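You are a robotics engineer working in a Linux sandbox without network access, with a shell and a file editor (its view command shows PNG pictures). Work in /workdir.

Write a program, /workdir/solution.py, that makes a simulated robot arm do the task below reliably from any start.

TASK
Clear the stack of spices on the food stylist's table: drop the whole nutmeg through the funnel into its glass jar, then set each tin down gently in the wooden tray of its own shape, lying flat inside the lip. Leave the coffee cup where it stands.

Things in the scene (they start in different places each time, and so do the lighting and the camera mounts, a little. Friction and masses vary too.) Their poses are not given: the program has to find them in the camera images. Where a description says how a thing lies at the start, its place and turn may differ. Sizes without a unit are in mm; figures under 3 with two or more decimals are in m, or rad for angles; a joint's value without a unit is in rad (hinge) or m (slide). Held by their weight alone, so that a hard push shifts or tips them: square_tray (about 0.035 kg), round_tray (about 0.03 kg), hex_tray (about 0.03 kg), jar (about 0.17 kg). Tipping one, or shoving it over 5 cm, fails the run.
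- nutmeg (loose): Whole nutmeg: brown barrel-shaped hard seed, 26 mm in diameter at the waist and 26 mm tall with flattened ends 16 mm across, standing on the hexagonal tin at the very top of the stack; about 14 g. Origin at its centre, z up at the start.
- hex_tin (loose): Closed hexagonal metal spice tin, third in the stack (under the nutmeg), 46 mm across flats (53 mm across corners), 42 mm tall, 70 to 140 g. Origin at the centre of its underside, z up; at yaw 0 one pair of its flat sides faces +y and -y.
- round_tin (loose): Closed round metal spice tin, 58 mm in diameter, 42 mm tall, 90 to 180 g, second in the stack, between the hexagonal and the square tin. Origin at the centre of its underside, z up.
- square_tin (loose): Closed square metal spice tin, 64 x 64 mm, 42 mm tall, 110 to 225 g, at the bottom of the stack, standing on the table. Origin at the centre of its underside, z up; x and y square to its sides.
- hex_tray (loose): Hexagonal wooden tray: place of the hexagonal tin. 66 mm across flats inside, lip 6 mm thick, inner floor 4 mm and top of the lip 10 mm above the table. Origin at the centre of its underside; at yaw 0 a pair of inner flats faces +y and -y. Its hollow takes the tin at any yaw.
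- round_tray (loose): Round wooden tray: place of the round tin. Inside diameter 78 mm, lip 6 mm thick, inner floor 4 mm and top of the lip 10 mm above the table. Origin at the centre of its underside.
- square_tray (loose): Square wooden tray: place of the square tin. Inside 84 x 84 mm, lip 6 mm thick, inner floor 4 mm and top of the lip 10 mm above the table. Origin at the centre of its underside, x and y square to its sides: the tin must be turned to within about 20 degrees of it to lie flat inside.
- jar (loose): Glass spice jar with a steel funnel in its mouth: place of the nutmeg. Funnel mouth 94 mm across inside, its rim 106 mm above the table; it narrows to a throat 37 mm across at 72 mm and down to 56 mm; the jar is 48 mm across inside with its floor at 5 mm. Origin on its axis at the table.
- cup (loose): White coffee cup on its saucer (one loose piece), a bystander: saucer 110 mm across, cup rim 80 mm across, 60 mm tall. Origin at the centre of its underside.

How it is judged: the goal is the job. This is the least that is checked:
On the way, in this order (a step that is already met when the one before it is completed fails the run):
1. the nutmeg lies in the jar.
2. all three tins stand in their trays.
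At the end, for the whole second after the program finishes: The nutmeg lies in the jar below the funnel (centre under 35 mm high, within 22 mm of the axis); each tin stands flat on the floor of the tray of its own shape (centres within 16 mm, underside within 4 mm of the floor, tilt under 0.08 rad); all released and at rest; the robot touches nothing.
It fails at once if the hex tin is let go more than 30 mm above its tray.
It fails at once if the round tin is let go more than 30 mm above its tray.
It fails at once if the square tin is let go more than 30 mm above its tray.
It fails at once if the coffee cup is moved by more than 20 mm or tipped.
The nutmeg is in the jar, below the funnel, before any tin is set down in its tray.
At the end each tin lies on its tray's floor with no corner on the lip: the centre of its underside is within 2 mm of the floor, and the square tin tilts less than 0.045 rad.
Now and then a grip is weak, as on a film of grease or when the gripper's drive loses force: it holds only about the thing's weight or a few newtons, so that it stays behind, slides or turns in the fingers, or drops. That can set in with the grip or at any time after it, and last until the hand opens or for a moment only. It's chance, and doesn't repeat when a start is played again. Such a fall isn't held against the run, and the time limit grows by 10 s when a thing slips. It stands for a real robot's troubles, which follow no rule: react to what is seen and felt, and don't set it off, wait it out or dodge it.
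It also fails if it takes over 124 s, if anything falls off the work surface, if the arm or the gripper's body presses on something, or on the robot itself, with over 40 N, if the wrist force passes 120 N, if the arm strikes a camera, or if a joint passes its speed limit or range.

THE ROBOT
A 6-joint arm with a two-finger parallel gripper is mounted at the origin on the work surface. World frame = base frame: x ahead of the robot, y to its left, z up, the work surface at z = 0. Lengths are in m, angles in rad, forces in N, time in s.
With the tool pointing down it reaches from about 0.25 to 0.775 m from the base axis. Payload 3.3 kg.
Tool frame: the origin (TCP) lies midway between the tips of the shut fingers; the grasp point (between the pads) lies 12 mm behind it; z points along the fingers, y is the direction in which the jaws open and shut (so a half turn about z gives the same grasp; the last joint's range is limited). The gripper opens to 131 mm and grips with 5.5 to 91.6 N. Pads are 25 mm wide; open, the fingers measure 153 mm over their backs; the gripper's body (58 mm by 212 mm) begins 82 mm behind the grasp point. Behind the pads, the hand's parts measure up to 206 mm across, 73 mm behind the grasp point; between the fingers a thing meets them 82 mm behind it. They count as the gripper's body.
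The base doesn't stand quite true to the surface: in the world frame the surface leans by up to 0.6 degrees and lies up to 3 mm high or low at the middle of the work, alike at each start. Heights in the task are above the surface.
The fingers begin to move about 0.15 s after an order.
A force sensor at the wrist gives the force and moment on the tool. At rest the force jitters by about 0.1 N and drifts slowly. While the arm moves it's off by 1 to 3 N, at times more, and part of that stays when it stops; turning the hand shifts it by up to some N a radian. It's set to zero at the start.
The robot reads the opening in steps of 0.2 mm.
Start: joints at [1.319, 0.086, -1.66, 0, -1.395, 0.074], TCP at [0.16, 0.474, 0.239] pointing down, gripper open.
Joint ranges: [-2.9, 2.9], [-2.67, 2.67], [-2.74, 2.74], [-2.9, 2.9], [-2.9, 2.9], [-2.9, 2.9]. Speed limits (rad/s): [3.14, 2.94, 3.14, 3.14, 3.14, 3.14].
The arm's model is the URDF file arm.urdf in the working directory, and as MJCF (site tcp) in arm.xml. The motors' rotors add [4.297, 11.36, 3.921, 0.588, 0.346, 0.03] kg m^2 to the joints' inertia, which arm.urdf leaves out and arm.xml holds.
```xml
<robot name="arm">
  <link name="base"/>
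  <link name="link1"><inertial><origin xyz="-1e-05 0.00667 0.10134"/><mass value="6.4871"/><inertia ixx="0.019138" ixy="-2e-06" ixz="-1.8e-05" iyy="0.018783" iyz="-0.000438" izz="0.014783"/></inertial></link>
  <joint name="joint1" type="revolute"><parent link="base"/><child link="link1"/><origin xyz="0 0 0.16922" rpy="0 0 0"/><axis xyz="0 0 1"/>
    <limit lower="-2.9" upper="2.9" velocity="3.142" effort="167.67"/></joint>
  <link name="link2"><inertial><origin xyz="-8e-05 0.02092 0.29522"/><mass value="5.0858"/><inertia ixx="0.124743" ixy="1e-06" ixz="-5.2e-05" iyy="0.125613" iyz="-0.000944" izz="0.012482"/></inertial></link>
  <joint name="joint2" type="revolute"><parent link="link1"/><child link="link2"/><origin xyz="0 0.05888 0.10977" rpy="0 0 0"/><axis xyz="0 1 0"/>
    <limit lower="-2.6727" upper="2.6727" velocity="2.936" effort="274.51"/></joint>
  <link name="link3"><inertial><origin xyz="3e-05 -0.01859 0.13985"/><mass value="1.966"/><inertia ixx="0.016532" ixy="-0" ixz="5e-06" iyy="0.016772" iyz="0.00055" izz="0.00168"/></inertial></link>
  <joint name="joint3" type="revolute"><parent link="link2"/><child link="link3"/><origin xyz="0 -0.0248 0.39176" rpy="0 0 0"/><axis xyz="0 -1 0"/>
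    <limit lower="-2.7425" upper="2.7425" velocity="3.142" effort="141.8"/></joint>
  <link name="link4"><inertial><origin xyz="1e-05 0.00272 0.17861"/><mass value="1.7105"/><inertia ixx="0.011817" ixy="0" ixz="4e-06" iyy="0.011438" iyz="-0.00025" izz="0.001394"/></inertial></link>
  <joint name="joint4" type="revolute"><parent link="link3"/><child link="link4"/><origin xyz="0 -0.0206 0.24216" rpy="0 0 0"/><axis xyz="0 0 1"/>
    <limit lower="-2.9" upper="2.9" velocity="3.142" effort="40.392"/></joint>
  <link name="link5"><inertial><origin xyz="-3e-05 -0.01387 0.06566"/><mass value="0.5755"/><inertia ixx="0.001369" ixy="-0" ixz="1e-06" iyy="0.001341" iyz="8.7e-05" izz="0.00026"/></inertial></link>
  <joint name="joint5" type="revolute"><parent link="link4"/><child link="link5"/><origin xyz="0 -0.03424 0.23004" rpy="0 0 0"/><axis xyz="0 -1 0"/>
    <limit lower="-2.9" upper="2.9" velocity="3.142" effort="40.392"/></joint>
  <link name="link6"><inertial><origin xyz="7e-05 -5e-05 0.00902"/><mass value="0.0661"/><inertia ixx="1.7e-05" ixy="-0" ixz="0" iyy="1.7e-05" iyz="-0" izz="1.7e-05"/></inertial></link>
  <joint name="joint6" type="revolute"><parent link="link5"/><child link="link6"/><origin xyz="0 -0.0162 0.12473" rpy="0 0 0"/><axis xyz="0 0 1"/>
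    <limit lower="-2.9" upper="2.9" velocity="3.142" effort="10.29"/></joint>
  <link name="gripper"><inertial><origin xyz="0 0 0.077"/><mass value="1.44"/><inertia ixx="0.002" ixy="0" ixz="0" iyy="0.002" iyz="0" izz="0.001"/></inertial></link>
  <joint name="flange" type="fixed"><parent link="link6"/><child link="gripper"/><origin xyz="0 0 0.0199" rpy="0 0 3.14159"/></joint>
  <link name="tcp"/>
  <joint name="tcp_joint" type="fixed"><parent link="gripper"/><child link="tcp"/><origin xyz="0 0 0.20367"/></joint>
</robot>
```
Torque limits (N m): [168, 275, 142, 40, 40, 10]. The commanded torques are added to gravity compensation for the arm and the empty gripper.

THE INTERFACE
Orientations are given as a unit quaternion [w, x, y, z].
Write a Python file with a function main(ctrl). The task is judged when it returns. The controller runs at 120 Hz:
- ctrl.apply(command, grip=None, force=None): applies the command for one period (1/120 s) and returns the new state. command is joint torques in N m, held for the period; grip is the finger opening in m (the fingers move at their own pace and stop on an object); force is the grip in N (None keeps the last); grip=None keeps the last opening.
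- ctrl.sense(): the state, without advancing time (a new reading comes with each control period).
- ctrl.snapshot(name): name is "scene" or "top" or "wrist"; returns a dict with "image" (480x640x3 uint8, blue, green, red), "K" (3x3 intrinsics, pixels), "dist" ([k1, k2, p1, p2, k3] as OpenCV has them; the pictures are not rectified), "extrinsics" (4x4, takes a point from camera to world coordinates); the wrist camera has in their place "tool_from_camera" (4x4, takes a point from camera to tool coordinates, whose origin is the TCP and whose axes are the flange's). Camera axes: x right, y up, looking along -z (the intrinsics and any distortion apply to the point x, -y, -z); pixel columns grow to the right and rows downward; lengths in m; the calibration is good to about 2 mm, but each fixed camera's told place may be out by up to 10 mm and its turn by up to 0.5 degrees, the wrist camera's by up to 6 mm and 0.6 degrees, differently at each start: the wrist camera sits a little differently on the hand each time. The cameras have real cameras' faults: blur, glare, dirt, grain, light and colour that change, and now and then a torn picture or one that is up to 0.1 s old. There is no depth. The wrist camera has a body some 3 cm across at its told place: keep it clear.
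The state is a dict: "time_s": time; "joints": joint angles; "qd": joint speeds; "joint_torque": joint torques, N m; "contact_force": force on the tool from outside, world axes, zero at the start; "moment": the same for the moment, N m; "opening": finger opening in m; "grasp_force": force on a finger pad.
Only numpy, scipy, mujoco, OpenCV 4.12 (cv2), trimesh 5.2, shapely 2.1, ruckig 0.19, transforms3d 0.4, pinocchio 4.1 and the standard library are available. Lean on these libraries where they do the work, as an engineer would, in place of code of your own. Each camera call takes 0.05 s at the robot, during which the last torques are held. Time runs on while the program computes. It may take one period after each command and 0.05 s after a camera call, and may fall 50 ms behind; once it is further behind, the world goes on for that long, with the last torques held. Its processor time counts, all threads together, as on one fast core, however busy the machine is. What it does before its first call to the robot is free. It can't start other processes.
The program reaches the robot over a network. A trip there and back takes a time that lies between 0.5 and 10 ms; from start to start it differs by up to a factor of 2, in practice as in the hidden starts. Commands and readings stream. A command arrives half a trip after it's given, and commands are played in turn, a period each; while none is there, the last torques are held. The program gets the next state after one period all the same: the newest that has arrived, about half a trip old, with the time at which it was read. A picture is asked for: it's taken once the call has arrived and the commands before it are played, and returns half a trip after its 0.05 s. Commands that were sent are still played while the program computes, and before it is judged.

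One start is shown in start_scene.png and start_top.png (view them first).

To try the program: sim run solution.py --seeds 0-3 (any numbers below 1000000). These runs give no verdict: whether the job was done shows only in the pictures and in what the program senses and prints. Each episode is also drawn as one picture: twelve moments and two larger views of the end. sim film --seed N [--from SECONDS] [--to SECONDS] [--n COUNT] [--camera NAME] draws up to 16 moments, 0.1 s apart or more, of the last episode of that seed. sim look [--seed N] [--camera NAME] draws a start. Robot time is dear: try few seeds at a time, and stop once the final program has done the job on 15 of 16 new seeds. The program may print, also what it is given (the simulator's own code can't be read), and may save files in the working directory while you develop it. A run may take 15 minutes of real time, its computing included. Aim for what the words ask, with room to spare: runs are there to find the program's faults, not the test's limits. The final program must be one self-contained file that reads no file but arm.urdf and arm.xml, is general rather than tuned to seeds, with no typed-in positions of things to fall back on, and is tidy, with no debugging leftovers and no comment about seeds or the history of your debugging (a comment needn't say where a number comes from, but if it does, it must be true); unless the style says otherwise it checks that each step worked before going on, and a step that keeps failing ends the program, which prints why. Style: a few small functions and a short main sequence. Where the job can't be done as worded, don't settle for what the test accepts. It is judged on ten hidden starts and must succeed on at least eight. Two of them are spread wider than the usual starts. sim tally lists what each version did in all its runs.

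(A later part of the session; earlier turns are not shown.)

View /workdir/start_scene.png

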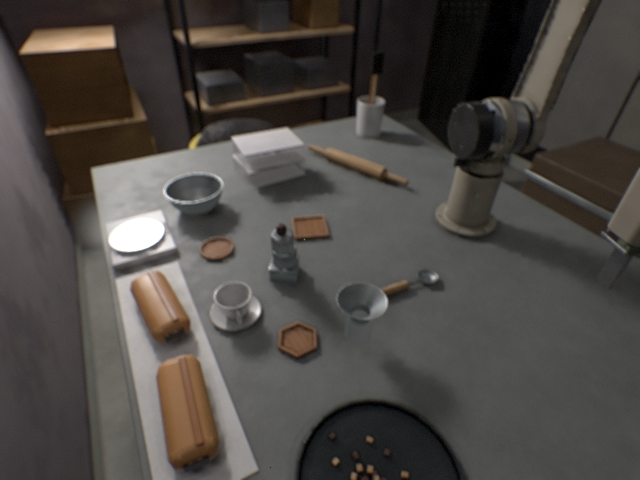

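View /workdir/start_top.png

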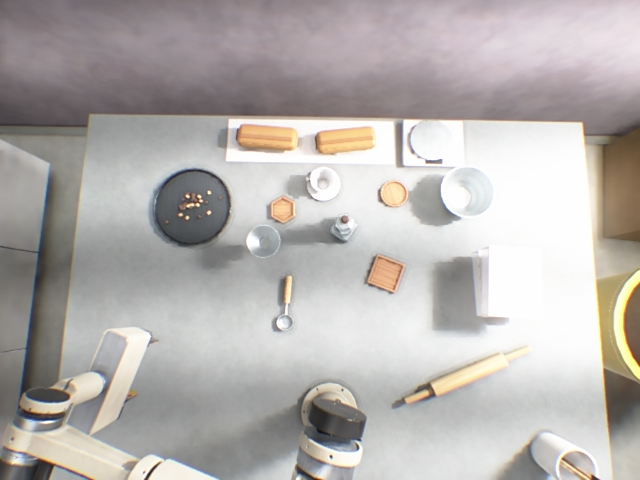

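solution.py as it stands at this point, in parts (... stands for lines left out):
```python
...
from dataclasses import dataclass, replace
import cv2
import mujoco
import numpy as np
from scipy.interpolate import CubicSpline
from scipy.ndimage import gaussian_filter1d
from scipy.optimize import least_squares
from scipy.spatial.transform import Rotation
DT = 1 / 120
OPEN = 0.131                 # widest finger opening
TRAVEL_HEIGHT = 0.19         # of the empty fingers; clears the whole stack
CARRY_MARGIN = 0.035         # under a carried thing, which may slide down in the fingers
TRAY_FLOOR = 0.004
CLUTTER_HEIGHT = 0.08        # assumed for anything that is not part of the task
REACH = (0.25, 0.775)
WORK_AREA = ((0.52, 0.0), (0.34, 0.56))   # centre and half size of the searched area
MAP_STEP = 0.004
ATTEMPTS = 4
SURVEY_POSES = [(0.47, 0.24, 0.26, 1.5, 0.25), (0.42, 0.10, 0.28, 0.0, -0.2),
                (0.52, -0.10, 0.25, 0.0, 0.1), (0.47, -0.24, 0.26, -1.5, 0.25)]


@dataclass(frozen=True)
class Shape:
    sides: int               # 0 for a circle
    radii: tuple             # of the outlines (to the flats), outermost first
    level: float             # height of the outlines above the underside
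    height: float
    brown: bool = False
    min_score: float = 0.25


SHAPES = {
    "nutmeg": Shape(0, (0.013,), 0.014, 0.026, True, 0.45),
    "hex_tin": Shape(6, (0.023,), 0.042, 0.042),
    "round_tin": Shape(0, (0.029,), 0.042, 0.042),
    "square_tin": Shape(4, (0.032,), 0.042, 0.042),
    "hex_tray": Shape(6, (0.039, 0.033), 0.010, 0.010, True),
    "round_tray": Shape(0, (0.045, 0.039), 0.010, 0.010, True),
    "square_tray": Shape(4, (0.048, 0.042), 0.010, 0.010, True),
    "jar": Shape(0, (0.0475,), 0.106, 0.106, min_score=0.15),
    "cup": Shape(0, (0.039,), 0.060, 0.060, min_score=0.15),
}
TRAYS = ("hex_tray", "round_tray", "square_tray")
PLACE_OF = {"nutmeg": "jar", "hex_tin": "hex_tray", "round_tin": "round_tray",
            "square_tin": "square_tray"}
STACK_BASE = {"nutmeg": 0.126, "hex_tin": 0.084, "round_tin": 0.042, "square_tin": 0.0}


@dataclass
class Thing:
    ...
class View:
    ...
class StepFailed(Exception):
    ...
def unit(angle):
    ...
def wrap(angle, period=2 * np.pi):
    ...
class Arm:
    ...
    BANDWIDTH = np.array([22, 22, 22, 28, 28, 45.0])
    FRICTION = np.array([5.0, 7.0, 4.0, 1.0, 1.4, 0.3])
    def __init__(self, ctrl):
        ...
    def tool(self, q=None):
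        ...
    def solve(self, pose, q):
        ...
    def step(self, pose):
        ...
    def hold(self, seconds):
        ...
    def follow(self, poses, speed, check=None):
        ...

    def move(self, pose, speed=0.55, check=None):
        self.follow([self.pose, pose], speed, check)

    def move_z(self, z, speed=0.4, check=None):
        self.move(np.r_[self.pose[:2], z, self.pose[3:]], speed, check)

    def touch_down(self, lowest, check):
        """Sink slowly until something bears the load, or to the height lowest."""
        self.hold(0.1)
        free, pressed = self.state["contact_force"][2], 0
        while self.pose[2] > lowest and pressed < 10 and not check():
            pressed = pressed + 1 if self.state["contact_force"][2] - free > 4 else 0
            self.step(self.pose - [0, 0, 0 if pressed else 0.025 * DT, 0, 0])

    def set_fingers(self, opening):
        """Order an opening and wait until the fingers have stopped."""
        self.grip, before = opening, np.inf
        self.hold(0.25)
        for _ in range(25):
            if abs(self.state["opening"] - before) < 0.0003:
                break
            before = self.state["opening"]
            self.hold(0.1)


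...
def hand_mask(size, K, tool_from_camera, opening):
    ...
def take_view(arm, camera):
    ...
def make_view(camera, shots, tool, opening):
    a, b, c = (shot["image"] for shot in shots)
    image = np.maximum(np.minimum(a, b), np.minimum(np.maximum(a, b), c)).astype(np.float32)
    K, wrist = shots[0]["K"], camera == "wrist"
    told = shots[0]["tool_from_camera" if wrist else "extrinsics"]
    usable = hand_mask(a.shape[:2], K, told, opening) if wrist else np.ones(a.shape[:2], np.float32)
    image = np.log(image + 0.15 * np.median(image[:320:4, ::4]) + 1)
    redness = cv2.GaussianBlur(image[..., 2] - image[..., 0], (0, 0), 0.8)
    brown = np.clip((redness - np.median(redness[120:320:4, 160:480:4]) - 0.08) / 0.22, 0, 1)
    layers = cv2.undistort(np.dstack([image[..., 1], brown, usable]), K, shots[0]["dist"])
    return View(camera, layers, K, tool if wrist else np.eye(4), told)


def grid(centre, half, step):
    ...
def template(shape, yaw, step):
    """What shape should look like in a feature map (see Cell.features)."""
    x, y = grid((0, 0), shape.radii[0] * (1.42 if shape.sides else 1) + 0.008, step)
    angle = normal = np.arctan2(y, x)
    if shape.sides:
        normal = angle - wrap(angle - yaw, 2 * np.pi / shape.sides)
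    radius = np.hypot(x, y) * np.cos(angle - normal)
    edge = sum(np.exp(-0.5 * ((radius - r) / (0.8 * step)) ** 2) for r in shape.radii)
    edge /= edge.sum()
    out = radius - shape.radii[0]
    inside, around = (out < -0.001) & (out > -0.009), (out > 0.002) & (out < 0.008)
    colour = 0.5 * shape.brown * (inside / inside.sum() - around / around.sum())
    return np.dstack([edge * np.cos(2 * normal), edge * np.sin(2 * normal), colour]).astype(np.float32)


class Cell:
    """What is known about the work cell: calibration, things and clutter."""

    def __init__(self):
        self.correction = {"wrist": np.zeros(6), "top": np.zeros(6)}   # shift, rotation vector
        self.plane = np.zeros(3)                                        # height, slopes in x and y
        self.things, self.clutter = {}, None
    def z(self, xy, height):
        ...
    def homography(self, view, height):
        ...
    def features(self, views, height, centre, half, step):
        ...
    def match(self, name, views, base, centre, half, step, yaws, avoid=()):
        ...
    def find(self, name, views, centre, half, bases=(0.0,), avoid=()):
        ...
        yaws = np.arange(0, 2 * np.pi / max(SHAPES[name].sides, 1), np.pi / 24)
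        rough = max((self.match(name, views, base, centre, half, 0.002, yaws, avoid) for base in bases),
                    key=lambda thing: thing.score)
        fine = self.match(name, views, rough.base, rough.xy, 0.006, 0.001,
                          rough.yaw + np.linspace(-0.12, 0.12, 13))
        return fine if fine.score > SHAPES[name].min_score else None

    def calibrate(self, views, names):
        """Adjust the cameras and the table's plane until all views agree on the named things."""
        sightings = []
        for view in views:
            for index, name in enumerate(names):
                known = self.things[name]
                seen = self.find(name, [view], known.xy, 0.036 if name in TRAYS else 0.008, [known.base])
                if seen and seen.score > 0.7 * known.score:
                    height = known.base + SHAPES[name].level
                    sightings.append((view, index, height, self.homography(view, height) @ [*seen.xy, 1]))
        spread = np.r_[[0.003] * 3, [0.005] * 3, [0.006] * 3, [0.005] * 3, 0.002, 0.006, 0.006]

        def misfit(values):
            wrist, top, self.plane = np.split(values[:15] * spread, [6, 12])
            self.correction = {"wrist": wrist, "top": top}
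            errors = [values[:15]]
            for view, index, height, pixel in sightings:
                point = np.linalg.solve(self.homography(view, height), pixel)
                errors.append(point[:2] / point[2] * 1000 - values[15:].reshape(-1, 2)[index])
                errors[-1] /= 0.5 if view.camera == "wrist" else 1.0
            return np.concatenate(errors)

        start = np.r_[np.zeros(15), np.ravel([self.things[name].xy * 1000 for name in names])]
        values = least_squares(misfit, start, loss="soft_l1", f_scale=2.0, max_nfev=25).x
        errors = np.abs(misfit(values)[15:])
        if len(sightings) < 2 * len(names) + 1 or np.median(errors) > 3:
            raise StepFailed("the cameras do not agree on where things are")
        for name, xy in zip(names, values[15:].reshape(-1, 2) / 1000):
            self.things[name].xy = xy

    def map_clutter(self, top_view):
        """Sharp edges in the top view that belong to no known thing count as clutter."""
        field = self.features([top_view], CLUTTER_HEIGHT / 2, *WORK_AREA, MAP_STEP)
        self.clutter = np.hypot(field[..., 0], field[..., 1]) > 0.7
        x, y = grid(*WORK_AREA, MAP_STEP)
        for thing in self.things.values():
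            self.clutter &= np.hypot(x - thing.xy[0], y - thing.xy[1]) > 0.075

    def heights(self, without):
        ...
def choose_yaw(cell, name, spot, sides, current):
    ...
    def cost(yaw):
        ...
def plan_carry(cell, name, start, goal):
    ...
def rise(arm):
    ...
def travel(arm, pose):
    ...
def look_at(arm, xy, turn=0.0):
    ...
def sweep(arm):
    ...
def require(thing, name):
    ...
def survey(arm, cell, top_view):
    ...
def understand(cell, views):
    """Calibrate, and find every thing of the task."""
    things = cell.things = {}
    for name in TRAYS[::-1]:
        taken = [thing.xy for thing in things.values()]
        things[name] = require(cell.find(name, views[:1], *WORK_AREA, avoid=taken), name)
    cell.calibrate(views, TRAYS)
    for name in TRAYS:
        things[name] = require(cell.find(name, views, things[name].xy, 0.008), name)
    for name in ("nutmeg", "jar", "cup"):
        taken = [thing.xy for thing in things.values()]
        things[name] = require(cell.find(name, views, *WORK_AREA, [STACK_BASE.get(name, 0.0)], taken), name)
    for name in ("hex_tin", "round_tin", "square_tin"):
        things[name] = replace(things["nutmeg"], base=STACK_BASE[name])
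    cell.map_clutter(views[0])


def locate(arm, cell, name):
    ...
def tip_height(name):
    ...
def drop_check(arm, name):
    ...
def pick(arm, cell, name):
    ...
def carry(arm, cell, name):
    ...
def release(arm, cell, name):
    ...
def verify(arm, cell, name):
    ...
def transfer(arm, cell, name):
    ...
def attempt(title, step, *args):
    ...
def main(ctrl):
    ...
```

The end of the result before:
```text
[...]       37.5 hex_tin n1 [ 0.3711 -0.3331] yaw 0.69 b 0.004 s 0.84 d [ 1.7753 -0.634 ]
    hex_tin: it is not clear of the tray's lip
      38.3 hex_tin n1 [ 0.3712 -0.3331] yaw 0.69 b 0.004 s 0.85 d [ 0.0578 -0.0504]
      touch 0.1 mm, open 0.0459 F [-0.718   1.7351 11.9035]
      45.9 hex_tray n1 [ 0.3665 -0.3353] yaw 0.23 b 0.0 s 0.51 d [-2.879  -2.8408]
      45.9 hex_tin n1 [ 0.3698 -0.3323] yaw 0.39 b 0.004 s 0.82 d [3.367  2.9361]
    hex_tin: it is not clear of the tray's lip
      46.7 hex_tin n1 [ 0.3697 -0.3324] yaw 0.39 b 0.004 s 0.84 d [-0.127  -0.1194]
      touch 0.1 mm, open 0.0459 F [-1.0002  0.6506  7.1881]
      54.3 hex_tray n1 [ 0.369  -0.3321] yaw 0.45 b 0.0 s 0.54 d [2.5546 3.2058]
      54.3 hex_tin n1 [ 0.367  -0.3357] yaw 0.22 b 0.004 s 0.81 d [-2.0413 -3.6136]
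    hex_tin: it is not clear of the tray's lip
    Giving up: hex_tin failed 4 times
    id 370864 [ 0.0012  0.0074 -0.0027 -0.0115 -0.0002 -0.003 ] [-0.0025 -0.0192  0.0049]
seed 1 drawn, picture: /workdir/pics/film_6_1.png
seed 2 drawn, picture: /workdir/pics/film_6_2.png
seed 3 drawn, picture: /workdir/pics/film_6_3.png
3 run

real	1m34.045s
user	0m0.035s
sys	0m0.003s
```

```bash
cd /workdir; cat > dev/off1.py <<'E'
import sys,pickle,time; sys.path.insert(0,'.')
import numpy as np, cv2, solution as S
np.set_printoptions(precision=4,suppress=True,linewidth=170)
V,L,corr,plane,F=pickle.load(open('data/r_358300.pkl','rb'))
f=np.linalg.norm(L[:,12:15],axis=1); i=f.argmax()
for r in L[i-30:i+90:4]: print(r[[0,3,12,13,14,15,16,17]])
V,L,corr,plane,F=pickle.load(open('data/r_343292.pkl','rb'))
vs=[S.make_view(*v[:4]) for v in V]
c=S.Cell(); c.correction=corr; c.plane=plane
rows=[]
for n,xy in (('hex_tray',(0.6703,0.218)),('round_tray',(0.5089,-0.1638)),('square_tray',(0.6361,-0.2461))):
    row=[]
    for v in vs[:5]+[vs[{'h':8,'r':10,'s':12}[n[0]]]]:
        x,y=S.grid(xy,0.06,0.0005); cells=np.array([[0.0005,0,x[0,0]],[0,0.0005,y[0,0]],[0,0,1]])
        fl=cv2.warpPerspective(v.layers,c.homography(v,0.01)@cells,x.shape,flags=cv2.INTER_LINEAR|cv2.WARP_INVERSE_MAP)
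        im=cv2.cvtColor(((fl[...,0]-np.median(fl[...,0]))*130+128).clip(0,255).astype('u1'),cv2.COLOR_GRAY2BGR)
        t=c.find(n,[v],np.array(xy),0.02)
        if t:
            print(n,(t.xy-xy)*1e3,t.score); sh=S.SHAPES[n]; k=sh.sides or 24
            for r in sh.radii:
              for a in t.yaw+(np.arange(k)+.5)*2*np.pi/k:
                p=(t.xy+r/np.cos(np.pi/k)*S.unit(a)-[x[0,0],y[0,0]])/0.0005; cv2.circle(im,tuple(p.round().astype(int)),1,(0,0,255),-1)
        row.append(im)
    rows.append(np.hstack(row))
cv2.imwrite('pics/z.png',np.vstack(rows))
E
python3 dev/off1.py
```

View /workdir/pics/z.png

View /workdir/pics/film_6_2.png

```text
[26.1333  0.0212  0.9393 -0.9672  4.2869  0.0459 29.9842  0.    ]
[26.1667  0.0208 -4.3604  0.0793  1.0015  0.0459 29.9844  0.    ]
[26.2     0.0202 -6.1135  1.0281 -5.615   0.0459 29.985   0.    ]
[26.2333  0.0198 -6.4587  1.2498 -8.6415  0.0459 29.9851  0.    ]
[ 26.2667   0.0192  -1.8236  -0.2187 -10.2369   0.0459  29.9842   0.    ]
[26.3     0.0187  1.1008 -0.2101 -6.6271  0.0459 29.9832  0.    ]
[26.3333  0.0181  2.2793  2.6361 18.2444  0.0459 30.0374  0.    ]
[26.3667  0.0177 -1.0714  0.3801  2.7702  0.0459 29.9879  0.    ]
[26.4     0.0175 -4.7881  2.6086 22.0144  0.0459 29.9987  0.    ]
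[26.4333  0.0171 -7.4713  7.3687 50.3528  0.0459 30.0153  0.    ]
[26.4667  0.0171 -0.3345  0.0476 12.6756  0.0459 29.9907  0.    ]
[26.5     0.0171 -0.8289  0.3682 13.3579  0.0459 29.9915  0.    ]
[26.5333  0.0171 -0.8187  0.3813 13.3602  0.0459 29.9911  0.062 ]
[26.5667  0.0171 -0.8441  0.113  13.3265  0.0459 29.991   0.062 ]
[26.6     0.0171 -0.7723  0.2607 13.3472  0.0459 29.9915  0.062 ]
[26.6333  0.0171 -0.8016  0.2553 13.4077  0.0459 29.9916  0.062 ]
[26.6667  0.0171 -0.7568  0.1114 13.377   0.0459 29.991   0.062 ]
[26.7     0.0171 -0.3426 -0.3862 -0.1485  0.0485  0.      0.062 ]
[26.7333  0.0171 -0.6409 -0.1863 -0.6553  0.0538  0.      0.062 ]
[26.7667  0.0171 -0.6408 -0.2858 -0.3125  0.0579  0.      0.062 ]
[26.8     0.0171 -0.552  -0.1003 -0.1637  0.06    0.      0.062 ]
[26.8333  0.0171 -0.2526 -0.1799 -0.048   0.061   0.      0.062 ]
[26.8667  0.0171 -0.3521 -0.1994 -0.1651  0.0615  0.      0.062 ]
[26.9     0.0171 -0.3079 -0.1896  0.0347  0.0618  0.      0.062 ]
[26.9333  0.0171 -0.3853 -0.1548 -0.0382  0.0618  0.      0.062 ]
[26.9667  0.0171 -0.344  -0.2645 -0.0467  0.062   0.      0.062 ]
[27.      0.0171 -0.4389 -0.2041 -0.0599  0.062   0.      0.062 ]
[27.0333  0.0171 -0.4932 -0.1491  0.0581  0.062   0.      0.062 ]
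[27.0667  0.0171 -0.4196 -0.1613  0.0232  0.062   0.      0.062 ]
[27.1     0.0173 -0.246  -0.0971  0.0794  0.062   0.      0.062 ]
hex_tray [-0.0216 -0.1732] 0.7311719059944153
hex_tray [0.6328 0.3514] 1.0275797843933105
hex_tray [-0.192  -0.3559] 1.104175329208374
hex_tray [0.1014 0.2143] 1.054017424583435
hex_tray [-2.7903  0.2928] 1.0595297813415527
round_tray [1.0469 0.6407] 0.8740993738174438
round_tray [-0.2225  0.7614] 1.0788822174072266
round_tray [-1.0055  0.6877] 1.1011478900909424
round_tray [ 2.648 -3.751] 1.0572853088378906
round_tray [0.4199 0.4637] 1.0510458946228027
square_tray [-0.7792  0.969 ] 0.820838987827301
square_tray [0.0714 0.1171] 0.9971494674682617
square_tray [0.1047 0.7605] 1.1243163347244263
square_tray [-0.0188  0.0469] 1.1629924774169922
square_tray [-0.0901  4.0016] 1.0302839279174805
```

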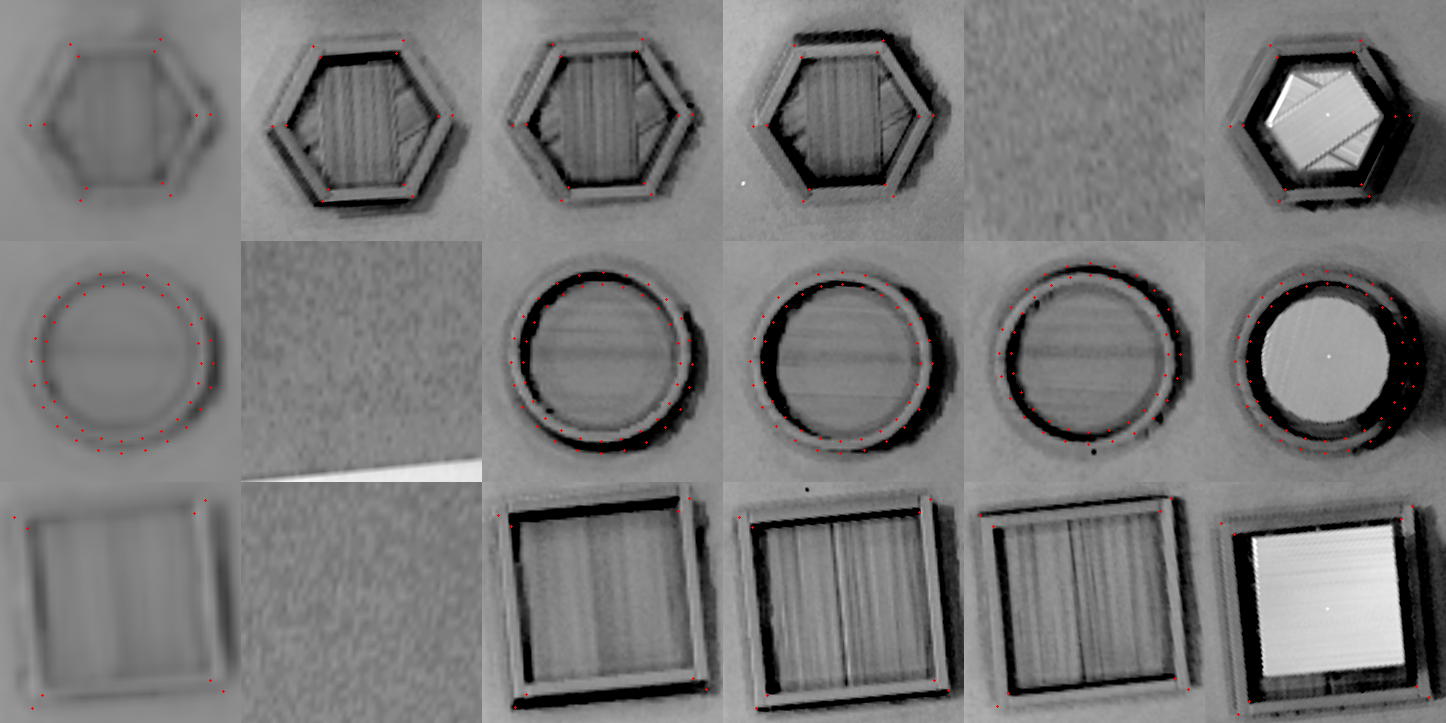

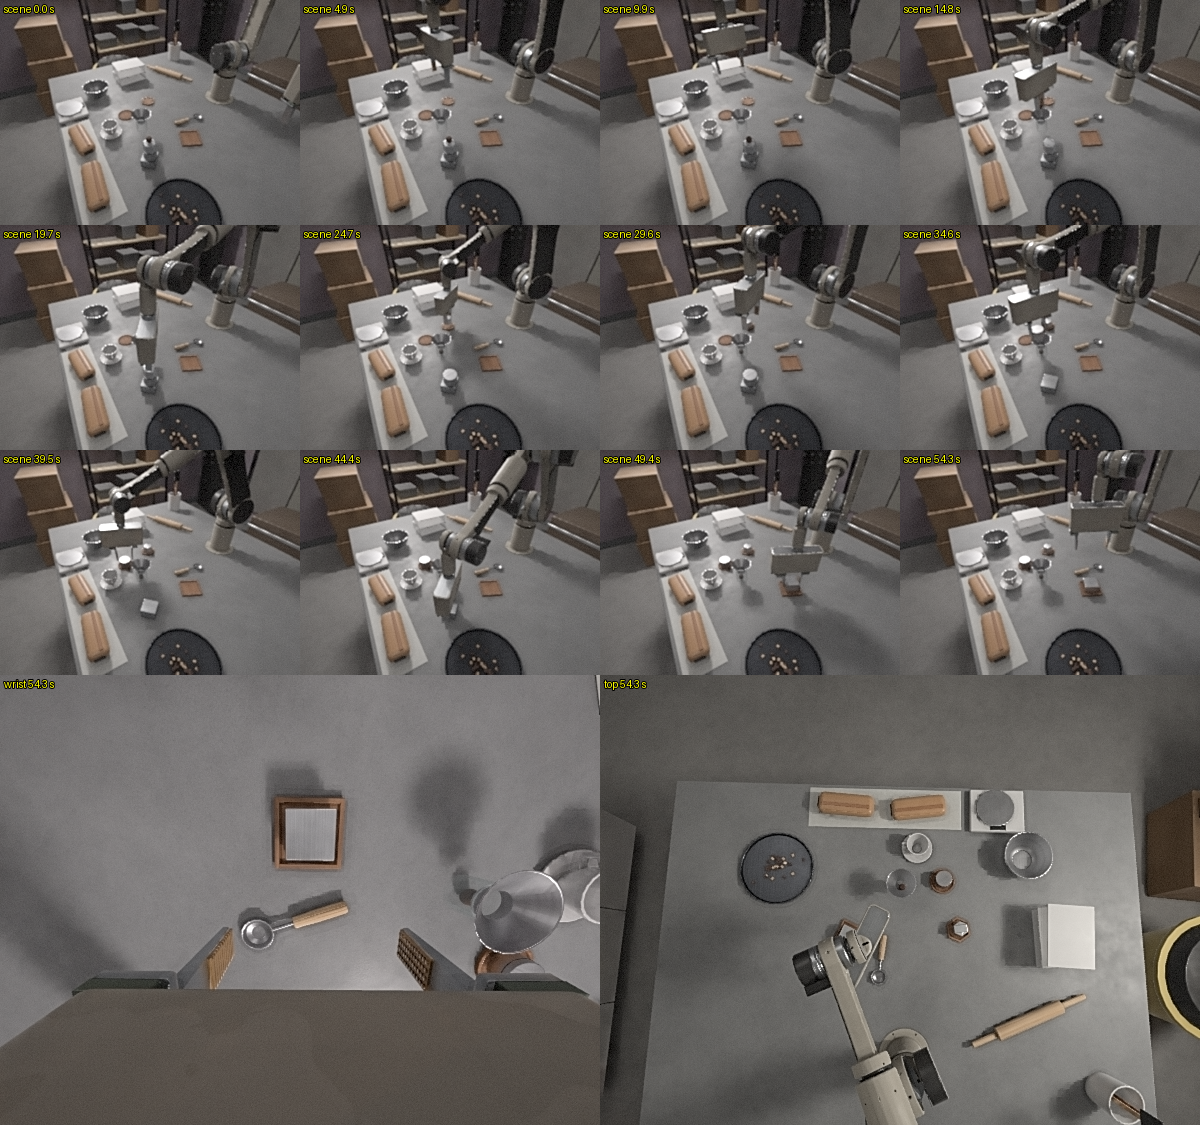

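```bash
cd /workdir; python3 - <<'E'
s=open('solution.py').read()
def rep(a,b):
    global s
    assert s.count(a)==1,a
    s=s.replace(a,b)
a=s.index('@dataclass(frozen=True)'); b=s.index('TRAYS = (')
s=s[:a]+'''@dataclass(frozen=True)
class Shape:
    sides: int               # 0 for a circle
    radius: float            # of the outline, to the flats
    level: float             # height of the outline above the underside
    height: float
    brown: bool              # seen by its colour rather than by its edges
    min_score: float


SHAPES = {
    "nutmeg": Shape(0, 0.0135, 0.013, 0.026, True, 0.4),
    "hex_tin": Shape(6, 0.023, 0.042, 0.042, False, 0.33),
    "round_tin": Shape(0, 0.029, 0.042, 0.042, False, 0.33),
    "square_tin": Shape(4, 0.032, 0.042, 0.042, False, 0.33),
    "hex_tray": Shape(6, 0.040, 0.005, 0.010, True, 0.3),
    "round_tray": Shape(0, 0.046, 0.005, 0.010, True, 0.3),
    "square_tray": Shape(4, 0.049, 0.005, 0.010, True, 0.3),
    "jar": Shape(0, 0.0475, 0.106, 0.106, False, 0.2),
    "cup": Shape(0, 0.039, 0.060, 0.060, False, 0.2),
}
'''+s[b:]
a=s.index('    edge = sum(np.exp'); b=s.index('class Cell')
s=s[:a]+'''    out = (radius - shape.radius) / (0.003 if shape.brown else 0.8 * step)
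    band = np.exp(-0.5 * out ** 2)
    if shape.brown:
        inside, around = np.maximum(-out * band, 0), np.maximum(out * band, 0)
        layers = [0 * band, 0 * band, inside / inside.sum() - around / around.sum()]
    else:
        layers = np.array([np.cos(2 * normal), np.sin(2 * normal), 0 * band]) * band / band.sum()
    return np.dstack(layers).astype(np.float32)


'''+s[b:]
rep("    radius = np.hypot(x, y) * np.cos(angle - normal)\n","    radius = np.hypot(x, y) * np.cos(angle - normal)\n")
s=s.replace('.radii[0]','.radius')
a=s.index('    def touch_down'); b=s.index('    def set_fingers')
s=s[:a]+'''    def touch_down(self, lowest, check):
        """Sink slowly until something bears the load, or to the height lowest."""
        self.hold(0.1)
        free, load, speed = self.state["contact_force"][2], 0.0, 0.0
        while self.pose[2] > lowest and (load < 3.5 or speed > 0.003) and not check():
            load += 0.4 * (self.state["contact_force"][2] - free - load)
            speed += 0.25 * (0.018 * np.clip(2 - load / 2, 0, 1) - speed)
            self.step(self.pose - [0, 0, speed * DT, 0, 0])

'''+s[b:]
open('solution.py','w').write(s)
E
cat > dev/off2.py <<'E'
import sys,pickle,time,glob; sys.path.insert(0,'.')
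import numpy as np, cv2, solution as S
np.set_printoptions(precision=4,suppress=True,linewidth=170)
for f in sys.argv[1:]:
    V,L,corr,plane,F=pickle.load(open(f'data/r_{f}.pkl','rb'))
    vs=[S.make_view(*v[:4]) for v in V]
    c=S.Cell(); S.understand(c,vs[:5]); print(f,c.correction,c.plane)
    for n in S.TRAYS+('jar','cup','nutmeg'):
        k=c.things[n]; print(n,k.xy,round(k.score,2),end=': ')
        for i,v in enumerate(vs):
            t=c.find(n,[v],k.xy,0.01,[k.base])
            if t and t.score>0.6*k.score: print(f'{i}({(t.xy-k.xy)[0]*1e3:.1f},{(t.xy-k.xy)[1]*1e3:.1f}|{t.score:.2f})',end=' ')
        if n in S.TRAYS: print('\n    as others',[[round(t.score,2) if (t:=c.find(m,w,k.xy,0.01)) else 0 for m in S.TRAYS] for w in (vs[:1],vs[:5])],end='')
        print()
E
python3 dev/off2.py 343292 358300 370864
```

```text
343292 {'wrist': array([ 0.0034,  0.0043, -0.0042,  0.0018, -0.0045, -0.0044]), 'top': array([ 0.0067,  0.0031,  0.0047,  0.003 , -0.0062,  0.0001])} [0.0008 0.0015 0.0012]
hex_tray [0.6671 0.219 ] 0.78: 0(0.0,0.1|0.72) 1(0.2,0.8|0.83) 2(0.0,-0.1|0.85) 3(-0.3,-2.2|0.75) 5(-0.6,-0.3|0.89) 6(-4.8,1.9|0.56) 7(-0.7,-0.4|0.91) 8(0.4,0.8|0.97) 9(-1.5,-1.3|0.71) 11(-1.6,-1.4|0.71) 
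    as others [[0.72, 0.58, 0], [0.78, 0.62, 0]]
round_tray [ 0.5091 -0.1626] 0.87: 0(-0.2,0.1|0.77) 2(0.4,0.1|0.88) 3(-0.3,-0.2|0.95) 4(0.1,0.0|0.91) 10(0.2,-0.1|0.97) 12(0.8,-0.4|0.72) 
    as others [[0.48, 0.77, 0], [0.45, 0.87, 0]]
square_tray [ 0.6356 -0.243 ] 0.8: 0(0.2,0.0|0.70) 2(-0.1,-0.7|0.73) 3(-0.1,-0.1|0.91) 4(0.2,-0.1|0.89) 10(-0.9,-0.0|0.76) 12(0.9,-0.3|0.85) 
    as others [[0, 0, 0.7], [0, 0, 0.8]]
jar [0.3931 0.213 ] 0.52: 0(-5.5,-1.5|0.43) 1(-0.1,0.6|0.73) 2(0.2,-0.4|0.45) 6(-1.1,0.0|0.77) 8(-0.0,-0.7|0.48) 
cup [ 0.7001 -0.0299] 0.57: 0(5.2,0.2|0.57) 2(-0.1,1.4|0.80) 3(0.3,-0.9|0.69) 10(-0.9,-2.4|0.68) 
nutmeg [0.5196 0.0895] 0.6: 1(-1.1,7.8|0.58) 2(0.2,-0.4|0.80) 3(0.4,-1.6|0.81) 5(0.2,-0.5|0.85) 
358300 {'wrist': array([0.0004, 0.0039, 0.0012, 0.0011, 0.0019, 0.0052]), 'top': array([ 0.0023, -0.0054, -0.0015, -0.0041, -0.0019,  0.0005])} [ 0.0036 -0.0075 -0.0054]
hex_tray [ 0.422  -0.1861] 0.84: 0(0.2,-0.3|0.67) 2(0.5,0.4|0.91) 3(-0.5,-0.7|0.92) 4(-0.0,0.7|0.90) 6(-0.3,1.6|0.89) 8(-0.9,0.5|0.97) 10(0.3,1.2|0.72) 
    as others [[0.67, 0.64, 0], [0.84, 0.54, 0]]
round_tray [ 0.5951 -0.1302] 0.88: 0(-0.1,0.1|0.75) 2(0.4,-0.2|0.92) 3(0.3,-0.0|0.95) 4(-0.7,-0.0|0.80) 6(-0.5,2.0|0.80) 8(-0.7,0.6|0.96) 10(-0.2,1.7|0.92) 
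    as others [[0.41, 0.75, 0], [0.47, 0.88, 0]]
square_tray [0.389  0.1933] 0.8: 0(0.3,-0.2|0.68) 1(0.2,-0.7|0.91) 2(-0.3,0.4|0.73) 3(2.5,0.5|0.60) 5(-1.0,-0.4|0.67) 7(-1.0,-0.4|0.67) 9(-0.3,-1.2|0.52) 11(-1.0,-0.4|0.67) 12(1.2,0.4|0.97) 
    as others [[0, 0, 0.68], [0, 0, 0.8]]
jar [0.5663 0.0194] 0.64: 0(0.7,0.2|0.64) 2(-0.6,1.0|0.68) 3(0.2,-0.6|0.67) 6(-0.4,1.4|0.66) 8(-2.5,-0.9|0.55) 9(0.3,1.8|0.47) 12(0.1,2.0|0.55) 
cup [ 0.7135 -0.0381] 0.62: 0(4.4,-0.6|0.69) 2(-0.5,0.3|0.70) 3(0.6,-0.9|0.72) 6(-0.4,1.6|0.76) 8(-2.9,-0.6|0.58) 10(0.7,2.8|0.50) 
nutmeg [0.626  0.2112] 0.56: 0(-1.6,-2.1|0.52) 2(0.4,1.5|0.83) 3(-1.1,-0.4|0.82) 
370864 {'wrist': array([ 0.0016,  0.0048, -0.0066, -0.0053,  0.0003, -0.0068]), 'top': array([-0.0022, -0.0008, -0.0016, -0.0007,  0.0033, -0.0052])} [-0.0018 -0.0499  0.0097]
hex_tray [0.3998 0.3608] 0.79: 0(-0.7,0.5|0.74) 1(-0.0,0.6|0.95) 2(-0.1,-1.0|0.88) 3(2.0,-2.4|0.70) 
    as others [[0.74, 0.52, 0], [0.79, 0.52, 0]]
round_tray [ 0.3676 -0.338 ] 0.73: 0(-0.4,-0.5|0.66) 2(-0.1,0.9|0.76) 4(0.3,0.1|0.76) 5(2.7,-0.3|0.68) 7(2.8,-1.3|0.74) 8(0.2,-2.6|0.82) 9(0.4,-2.8|0.78) 10(0.6,-2.2|0.79) 11(0.5,-2.4|0.81) 12(0.8,-1.7|0.78) 13(0.4,-2.0|0.80) 14(0.6,-2.1|0.83) 
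    as others [[0.47, 0.66, 0], [0.42, 0.73, 0]]
square_tray [0.5138 0.0055] 0.84: 0(0.5,0.5|0.79) 1(0.2,-0.0|0.73) 2(-0.0,-0.2|0.93) 3(-0.3,0.5|0.94) 4(-0.2,-2.4|0.68) 6(-0.7,1.3|0.90) 
    as others [[0, 0, 0.79], [0, 0, 0.84]]
jar [0.6411 0.1427] 0.59: 0(0.7,2.3|0.66) 2(0.1,-0.4|0.63) 3(0.2,1.2|0.64) 6(-2.3,-0.8|0.75) 
cup [ 0.6563 -0.0205] 0.66: 0(2.6,1.0|0.65) 2(0.4,-2.5|0.77) 3(-1.1,-0.2|0.75) 
nutmeg [ 0.6439 -0.2698] 0.57: 2(-2.0,4.1|0.76) 3(0.1,-4.7|0.84) 4(2.2,2.2|0.73) 5(-1.3,0.0|0.82)
```

```bash
cd /workdir; cat > dev/show.py <<'E'
import sys,pickle; sys.path.insert(0,'.')
import numpy as np, cv2, solution as S
V=pickle.load(open(f'data/r_{sys.argv[1]}.pkl','rb'))[0]
rows=[]
for i in map(int,sys.argv[2:]):
    v=S.make_view(*V[i][:4]); im=V[i][1][0]['image'][:350]; im=cv2.convertScaleAbs(im,alpha=100/np.median(im[:300]))
    rows.append(np.hstack([im,cv2.cvtColor((v.layers[:350,:,1]*190+60*v.layers[:350,:,2]).astype('u1'),cv2.COLOR_GRAY2BGR)]))
cv2.imwrite('pics/z.png',np.vstack(rows))
E
python3 dev/show.py 370864 0 2 4 8
```

View /workdir/pics/z.png

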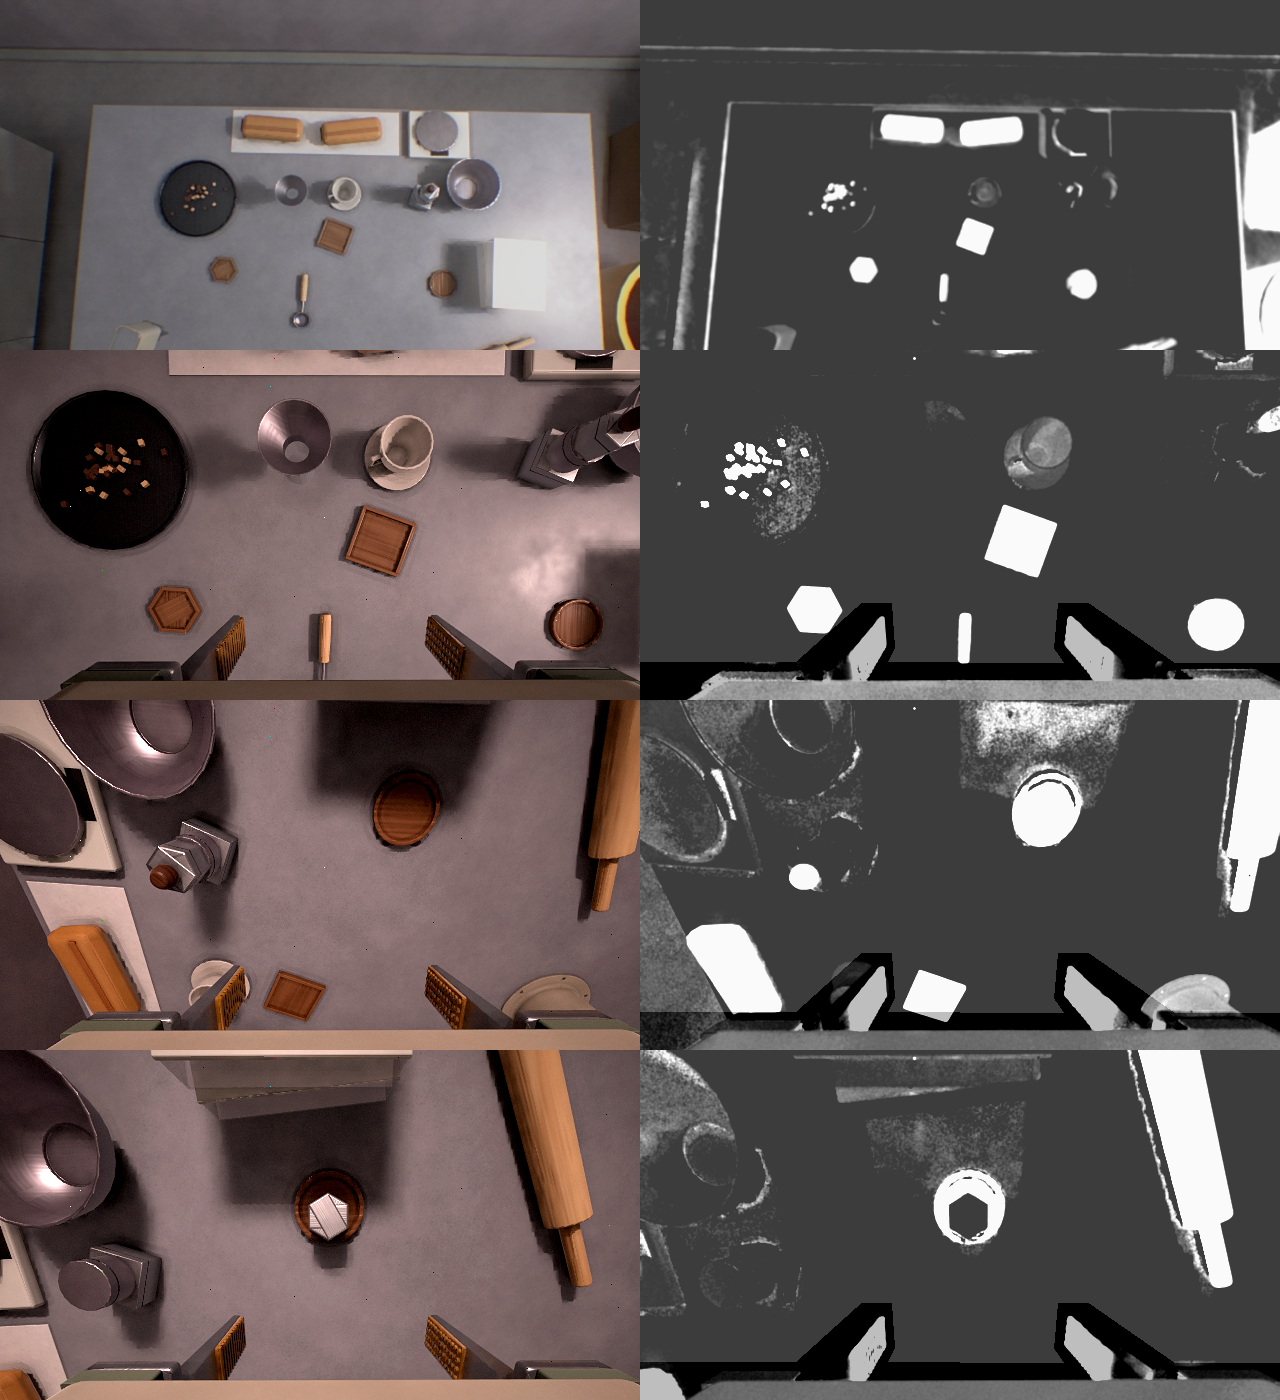

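```bash
cd /workdir; cat > dev/col.py <<'E'
import sys,pickle; sys.path.insert(0,'.')
import numpy as np, cv2, solution as S
rows=[]
for f,idx in (('370864',(0,4,8)),('343292',(0,2,8)),('358300',(0,1,6))):
  V=pickle.load(open(f'data/r_{f}.pkl','rb'))[0]; row=[]
  for i in idx:
    im=np.median([s['image'] for s in V[i][1]],0).astype('f4')
    im=np.log(im+0.15*np.median(im[:320])+1); r=cv2.GaussianBlur(im[...,2]-im[...,0],(0,0),0.8); r-=np.median(r[120:320,160:480])
    lut=np.array([[0,0,0],[90,90,90],[255,0,0],[0,200,0],[0,255,255],[0,130,255],[0,0,255],[255,0,255],[255,255,255]],'u1')
    row.append(lut[(r*10).clip(0,8).astype(int)][:340,60:580])
  rows.append(np.hstack(row))
cv2.imwrite('pics/z.png',np.vstack(rows))
E
python3 dev/col.py
```

View /workdir/pics/z.png

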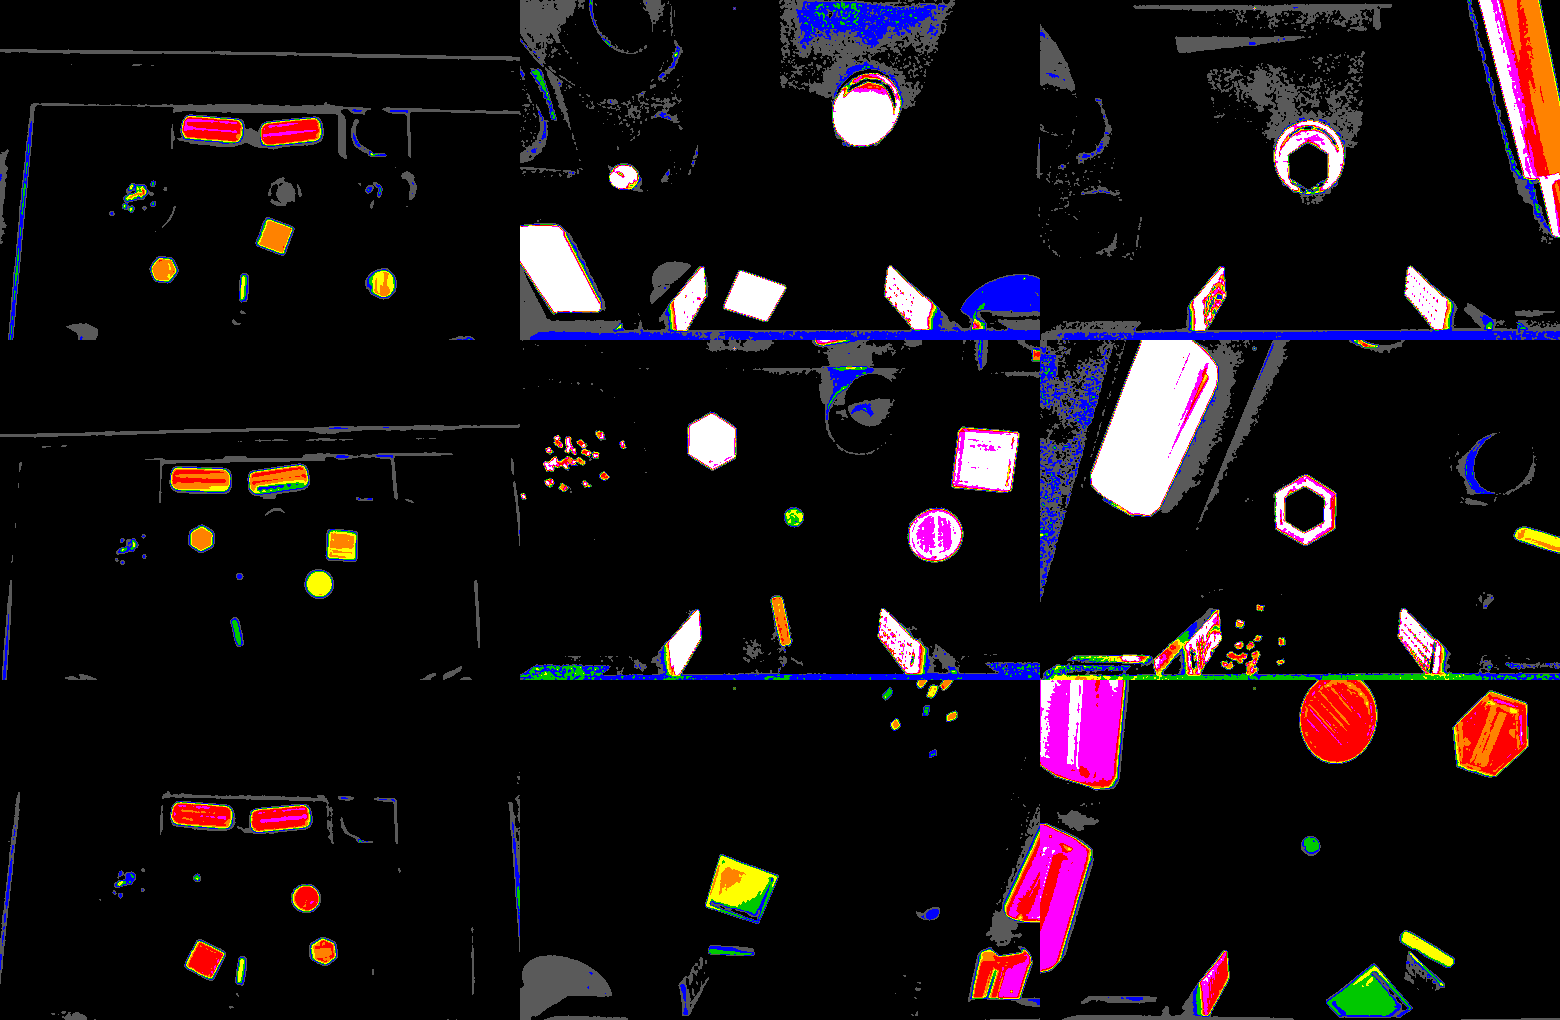

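```bash
cd /workdir; python3 - <<'E'
s=open('solution.py').read()
def rep(a,b):
    global s
    assert s.count(a)==1,a
    s=s.replace(a,b)
rep("""    brown = np.clip((redness - np.median(redness[120:320:4, 160:480:4]) - 0.08) / 0.22, 0, 1)
""","""    redness -= np.median(redness[120:320:4, 160:480:4])
    strongest = cv2.dilate(cv2.blur(redness, (3, 3)), np.ones((15, 15))).clip(0.28)
    brown = np.clip(redness / strongest / 0.3 - 1, 0, 1)
""")
rep('Shape(0, 0.0135','Shape(0, 0.013')
rep('Shape(6, 0.040','Shape(6, 0.0395');rep('Shape(0, 0.046','Shape(0, 0.0455');rep('Shape(4, 0.049','Shape(4, 0.0485')
rep('TRAYS = ("hex_tray", "round_tray", "square_tray")','TRAYS = ("square_tray", "hex_tray", "round_tray")   # most distinctive first')
rep('TRAYS[::-1]','TRAYS')
a=s.index('    def calibrate'); b=s.index('    def map_clutter')
s=s[:a]+'''    def calibrate(self, views, names, tolerance):
        """Adjust the cameras and the table's plane until all views agree on the named things."""
        sightings = []
        for index, name in enumerate(names):
            found = [(view, self.find(name, [view], self.things[name].xy, tolerance)) for view in views]
            best = max((seen.score for _, seen in found if seen), default=0)
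            for view, seen in found:
                if seen and seen.score > 0.7 * best:
                    pixel = self.homography(view, SHAPES[name].level) @ [*seen.xy, 1]
                    noise = 0.0005 + 0.005 * (1 - seen.score / best)
                    sightings.append((view, index, pixel, noise))
        spread = np.r_[[0.003] * 3, [0.005] * 3, [0.006] * 3, [0.005] * 3, 0.002, 0.005, 0.005]
        start = np.array([self.things[name].xy for name in names])

        def misfit(values):
            wrist, top, self.plane = np.split(values[:15] * spread, [6, 12])
            self.correction = {"wrist": wrist, "top": top}
            for name, xy in zip(names, start + 0.001 * values[15:].reshape(-1, 2)):
                self.things[name].xy = xy
            errors = []
            for view, index, pixel, noise in sightings:
                x, y, w = np.linalg.solve(self.homography(view, SHAPES[names[index]].level), pixel)
                errors.extend(([x / w, y / w] - self.things[names[index]].xy) / noise)
            return np.r_[values[:15], np.arcsinh(errors)]   # arcsinh tames the outliers

        fit = least_squares(misfit, np.zeros(15 + start.size), ftol=1e-3, max_nfev=30)
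        if len(sightings) < 2 * len(names) or np.median(np.abs(misfit(fit.x)[15:])) > 1.5:
            raise StepFailed("the cameras do not agree on where things are")

'''+s[b:]
rep("""    cell.calibrate(views, TRAYS)
    for name in TRAYS:
        things[name] = require(cell.find(name, views, things[name].xy, 0.008), name)
""","""    cell.calibrate(views, TRAYS, 0.036)
""")
rep("""    for name in ("hex_tin", "round_tin", "square_tin"):
""","""    cell.calibrate(views, TRAYS + ("jar", "cup"), 0.008)
    for name in TRAYS:
        things[name] = require(cell.find(name, views, things[name].xy, 0.004), name)
    for name in ("hex_tin", "round_tin", "square_tin"):
""")
open('solution.py','w').write(s)
E
python3 dev/off2.py 343292 358300 370864
```

```text
343292 {'wrist': array([ 0.0036,  0.0034, -0.0013,  0.0028, -0.0036, -0.0033]), 'top': array([ 0.0067,  0.0032,  0.0053,  0.0034, -0.0061,  0.0005])} [ 0.0009 -0.0008 -0.0014]
square_tray [ 0.6367 -0.2436] 0.86: 0(-0.1,0.5|0.77) 2(-0.1,-0.1|0.79) 3(-0.0,-0.1|0.94) 4(0.2,-0.1|0.94) 10(-0.9,-0.3|0.78) 12(-0.4,0.3|0.96) 
    as others [[0.77, 0, 0], [0.86, 0, 0]]
hex_tray [0.668  0.2201] 0.86: 0(-0.1,-0.5|0.80) 1(0.3,0.2|0.90) 2(0.4,-0.0|0.92) 3(-0.6,0.3|0.83) 5(-0.1,-0.4|0.93) 6(-2.4,0.5|0.57) 7(0.0,-0.4|0.93) 8(-0.3,-0.5|0.97) 9(-0.3,-0.7|0.69) 11(-0.4,-0.8|0.69) 
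    as others [[0, 0.8, 0.46], [0, 0.86, 0.53]]
round_tray [ 0.5097 -0.1629] 0.91: 0(-0.1,0.4|0.84) 2(0.1,-0.2|0.93) 3(-0.2,-0.1|0.95) 4(0.2,-0.1|0.94) 10(-0.2,-0.0|0.95) 12(-1.3,1.0|0.72) 
    as others [[0, 0.51, 0.84], [0, 0.5, 0.91]]
jar [0.3916 0.2132] 0.52: 0(-3.5,-1.7|0.43) 1(-0.0,-0.1|0.73) 2(0.8,-0.0|0.45) 6(0.2,-0.4|0.77) 8(-1.5,-1.6|0.49) 
cup [ 0.7017 -0.0294] 0.63: 0(4.3,-0.1|0.57) 2(-0.1,0.1|0.81) 3(-0.0,-0.5|0.74) 10(0.3,-1.2|0.72) 
nutmeg [0.5194 0.0898] 0.76: 0(-0.5,-1.6|0.56) 1(-0.3,5.2|0.58) 2(0.6,-0.6|0.89) 3(-0.1,0.2|0.82) 5(0.4,-1.0|0.91) 
358300 {'wrist': array([0.0001, 0.0033, 0.0009, 0.0061, 0.0026, 0.0009]), 'top': array([ 0.0021, -0.0049, -0.0026, -0.0048, -0.0021,  0.    ])} [ 0.0019 -0.0047 -0.0036]
square_tray [0.3894 0.1941] 0.83: 0(-0.1,-0.5|0.80) 1(-0.7,-0.5|0.93) 2(1.1,0.6|0.74) 3(4.2,0.6|0.62) 5(-2.5,-0.9|0.68) 7(-2.4,-0.9|0.67) 9(-1.3,-2.1|0.53) 11(-2.4,-0.9|0.68) 12(1.0,0.6|0.96) 
    as others [[0.8, 0, 0], [0.83, 0.3, 0]]
hex_tray [ 0.4221 -0.1864] 0.88: 0(-0.2,-0.3|0.80) 2(0.5,0.3|0.90) 3(-0.4,-0.4|0.92) 4(0.1,0.4|0.92) 6(-2.1,-0.1|0.86) 8(-0.4,0.1|0.97) 10(-1.2,0.9|0.71) 
    as others [[0, 0.8, 0.49], [0, 0.88, 0.51]]
round_tray [ 0.596 -0.131] 0.9: 0(-1.3,0.6|0.84) 2(0.9,-0.8|0.94) 3(0.5,0.6|0.97) 4(-0.7,-0.5|0.83) 6(-1.5,0.9|0.82) 8(0.3,0.3|0.97) 10(-1.1,1.6|0.93) 
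    as others [[0, 0.52, 0.84], [0, 0.51, 0.9]]
jar [0.567  0.0195] 0.59: 0(-0.2,-0.0|0.64) 2(-0.1,0.1|0.70) 3(0.6,-0.3|0.65) 5(-2.0,0.6|0.36) 6(-0.9,0.8|0.68) 7(-1.8,0.6|0.36) 8(-1.3,-1.3|0.55) 9(-1.7,0.8|0.49) 12(-0.7,1.0|0.54) 
cup [ 0.7157 -0.0391] 0.6: 0(2.0,0.2|0.69) 2(-0.5,-0.1|0.72) 3(0.2,0.2|0.73) 6(-1.7,0.9|0.79) 8(-2.6,-0.8|0.59) 10(-0.6,2.3|0.50) 
nutmeg [0.6269 0.2105] 0.65: 0(-2.5,-1.7|0.64) 1(3.4,-1.2|0.50) 2(2.0,2.5|0.87) 3(0.1,0.6|0.82) 5(-1.5,2.6|0.51) 
370864 {'wrist': array([ 0.0002,  0.0006, -0.0021,  0.0019, -0.0017, -0.0012]), 'top': array([-0.0014, -0.0011,  0.0001, -0.0013,  0.0033, -0.0009])} [ 0.0013 -0.0043 -0.0001]
square_tray [0.5136 0.0062] 0.87: 0(-0.4,-0.5|0.83) 1(0.6,0.2|0.83) 2(0.3,-0.2|0.95) 3(-0.5,1.5|0.95) 4(0.1,-2.0|0.71) 6(-0.6,-1.9|0.87) 
    as others [[0.83, 0, 0], [0.87, 0, 0]]
hex_tray [0.3959 0.3634] 0.78: 0(0.3,-1.5|0.78) 1(-0.2,-0.5|0.97) 2(0.1,2.4|0.88) 3(-2.3,7.3|0.64) 
    as others [[0, 0.78, 0.43], [0, 0.78, 0.52]]
round_tray [ 0.3679 -0.3408] 0.79: 0(-0.3,0.1|0.70) 2(0.4,-0.3|0.80) 4(-0.1,0.1|0.87) 5(-2.3,-1.3|0.86) 7(-2.3,-1.1|0.88) 8(0.8,-0.0|0.86) 9(0.9,-0.3|0.84) 10(1.1,-0.2|0.87) 11(0.9,-0.2|0.88) 12(1.1,-0.1|0.86) 13(0.9,-0.3|0.86) 14(0.9,-0.2|0.91) 
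    as others [[0, 0.55, 0.7], [0, 0.47, 0.79]]
jar [0.6391 0.1441] 0.65: 0(-0.1,0.2|0.68) 2(-0.1,-0.0|0.71) 3(0.2,0.2|0.67) 6(0.4,-0.8|0.76) 
cup [ 0.6543 -0.0201] 0.63: 0(2.2,0.7|0.64) 2(-0.4,-0.1|0.77) 3(-0.1,0.1|0.74) 
nutmeg [ 0.6437 -0.2679] 0.62: 0(-0.8,2.1|0.61) 2(-3.2,8.2|0.73) 3(0.7,-1.5|0.80) 4(2.6,-0.7|0.80) 5(0.0,-2.3|0.74)
```

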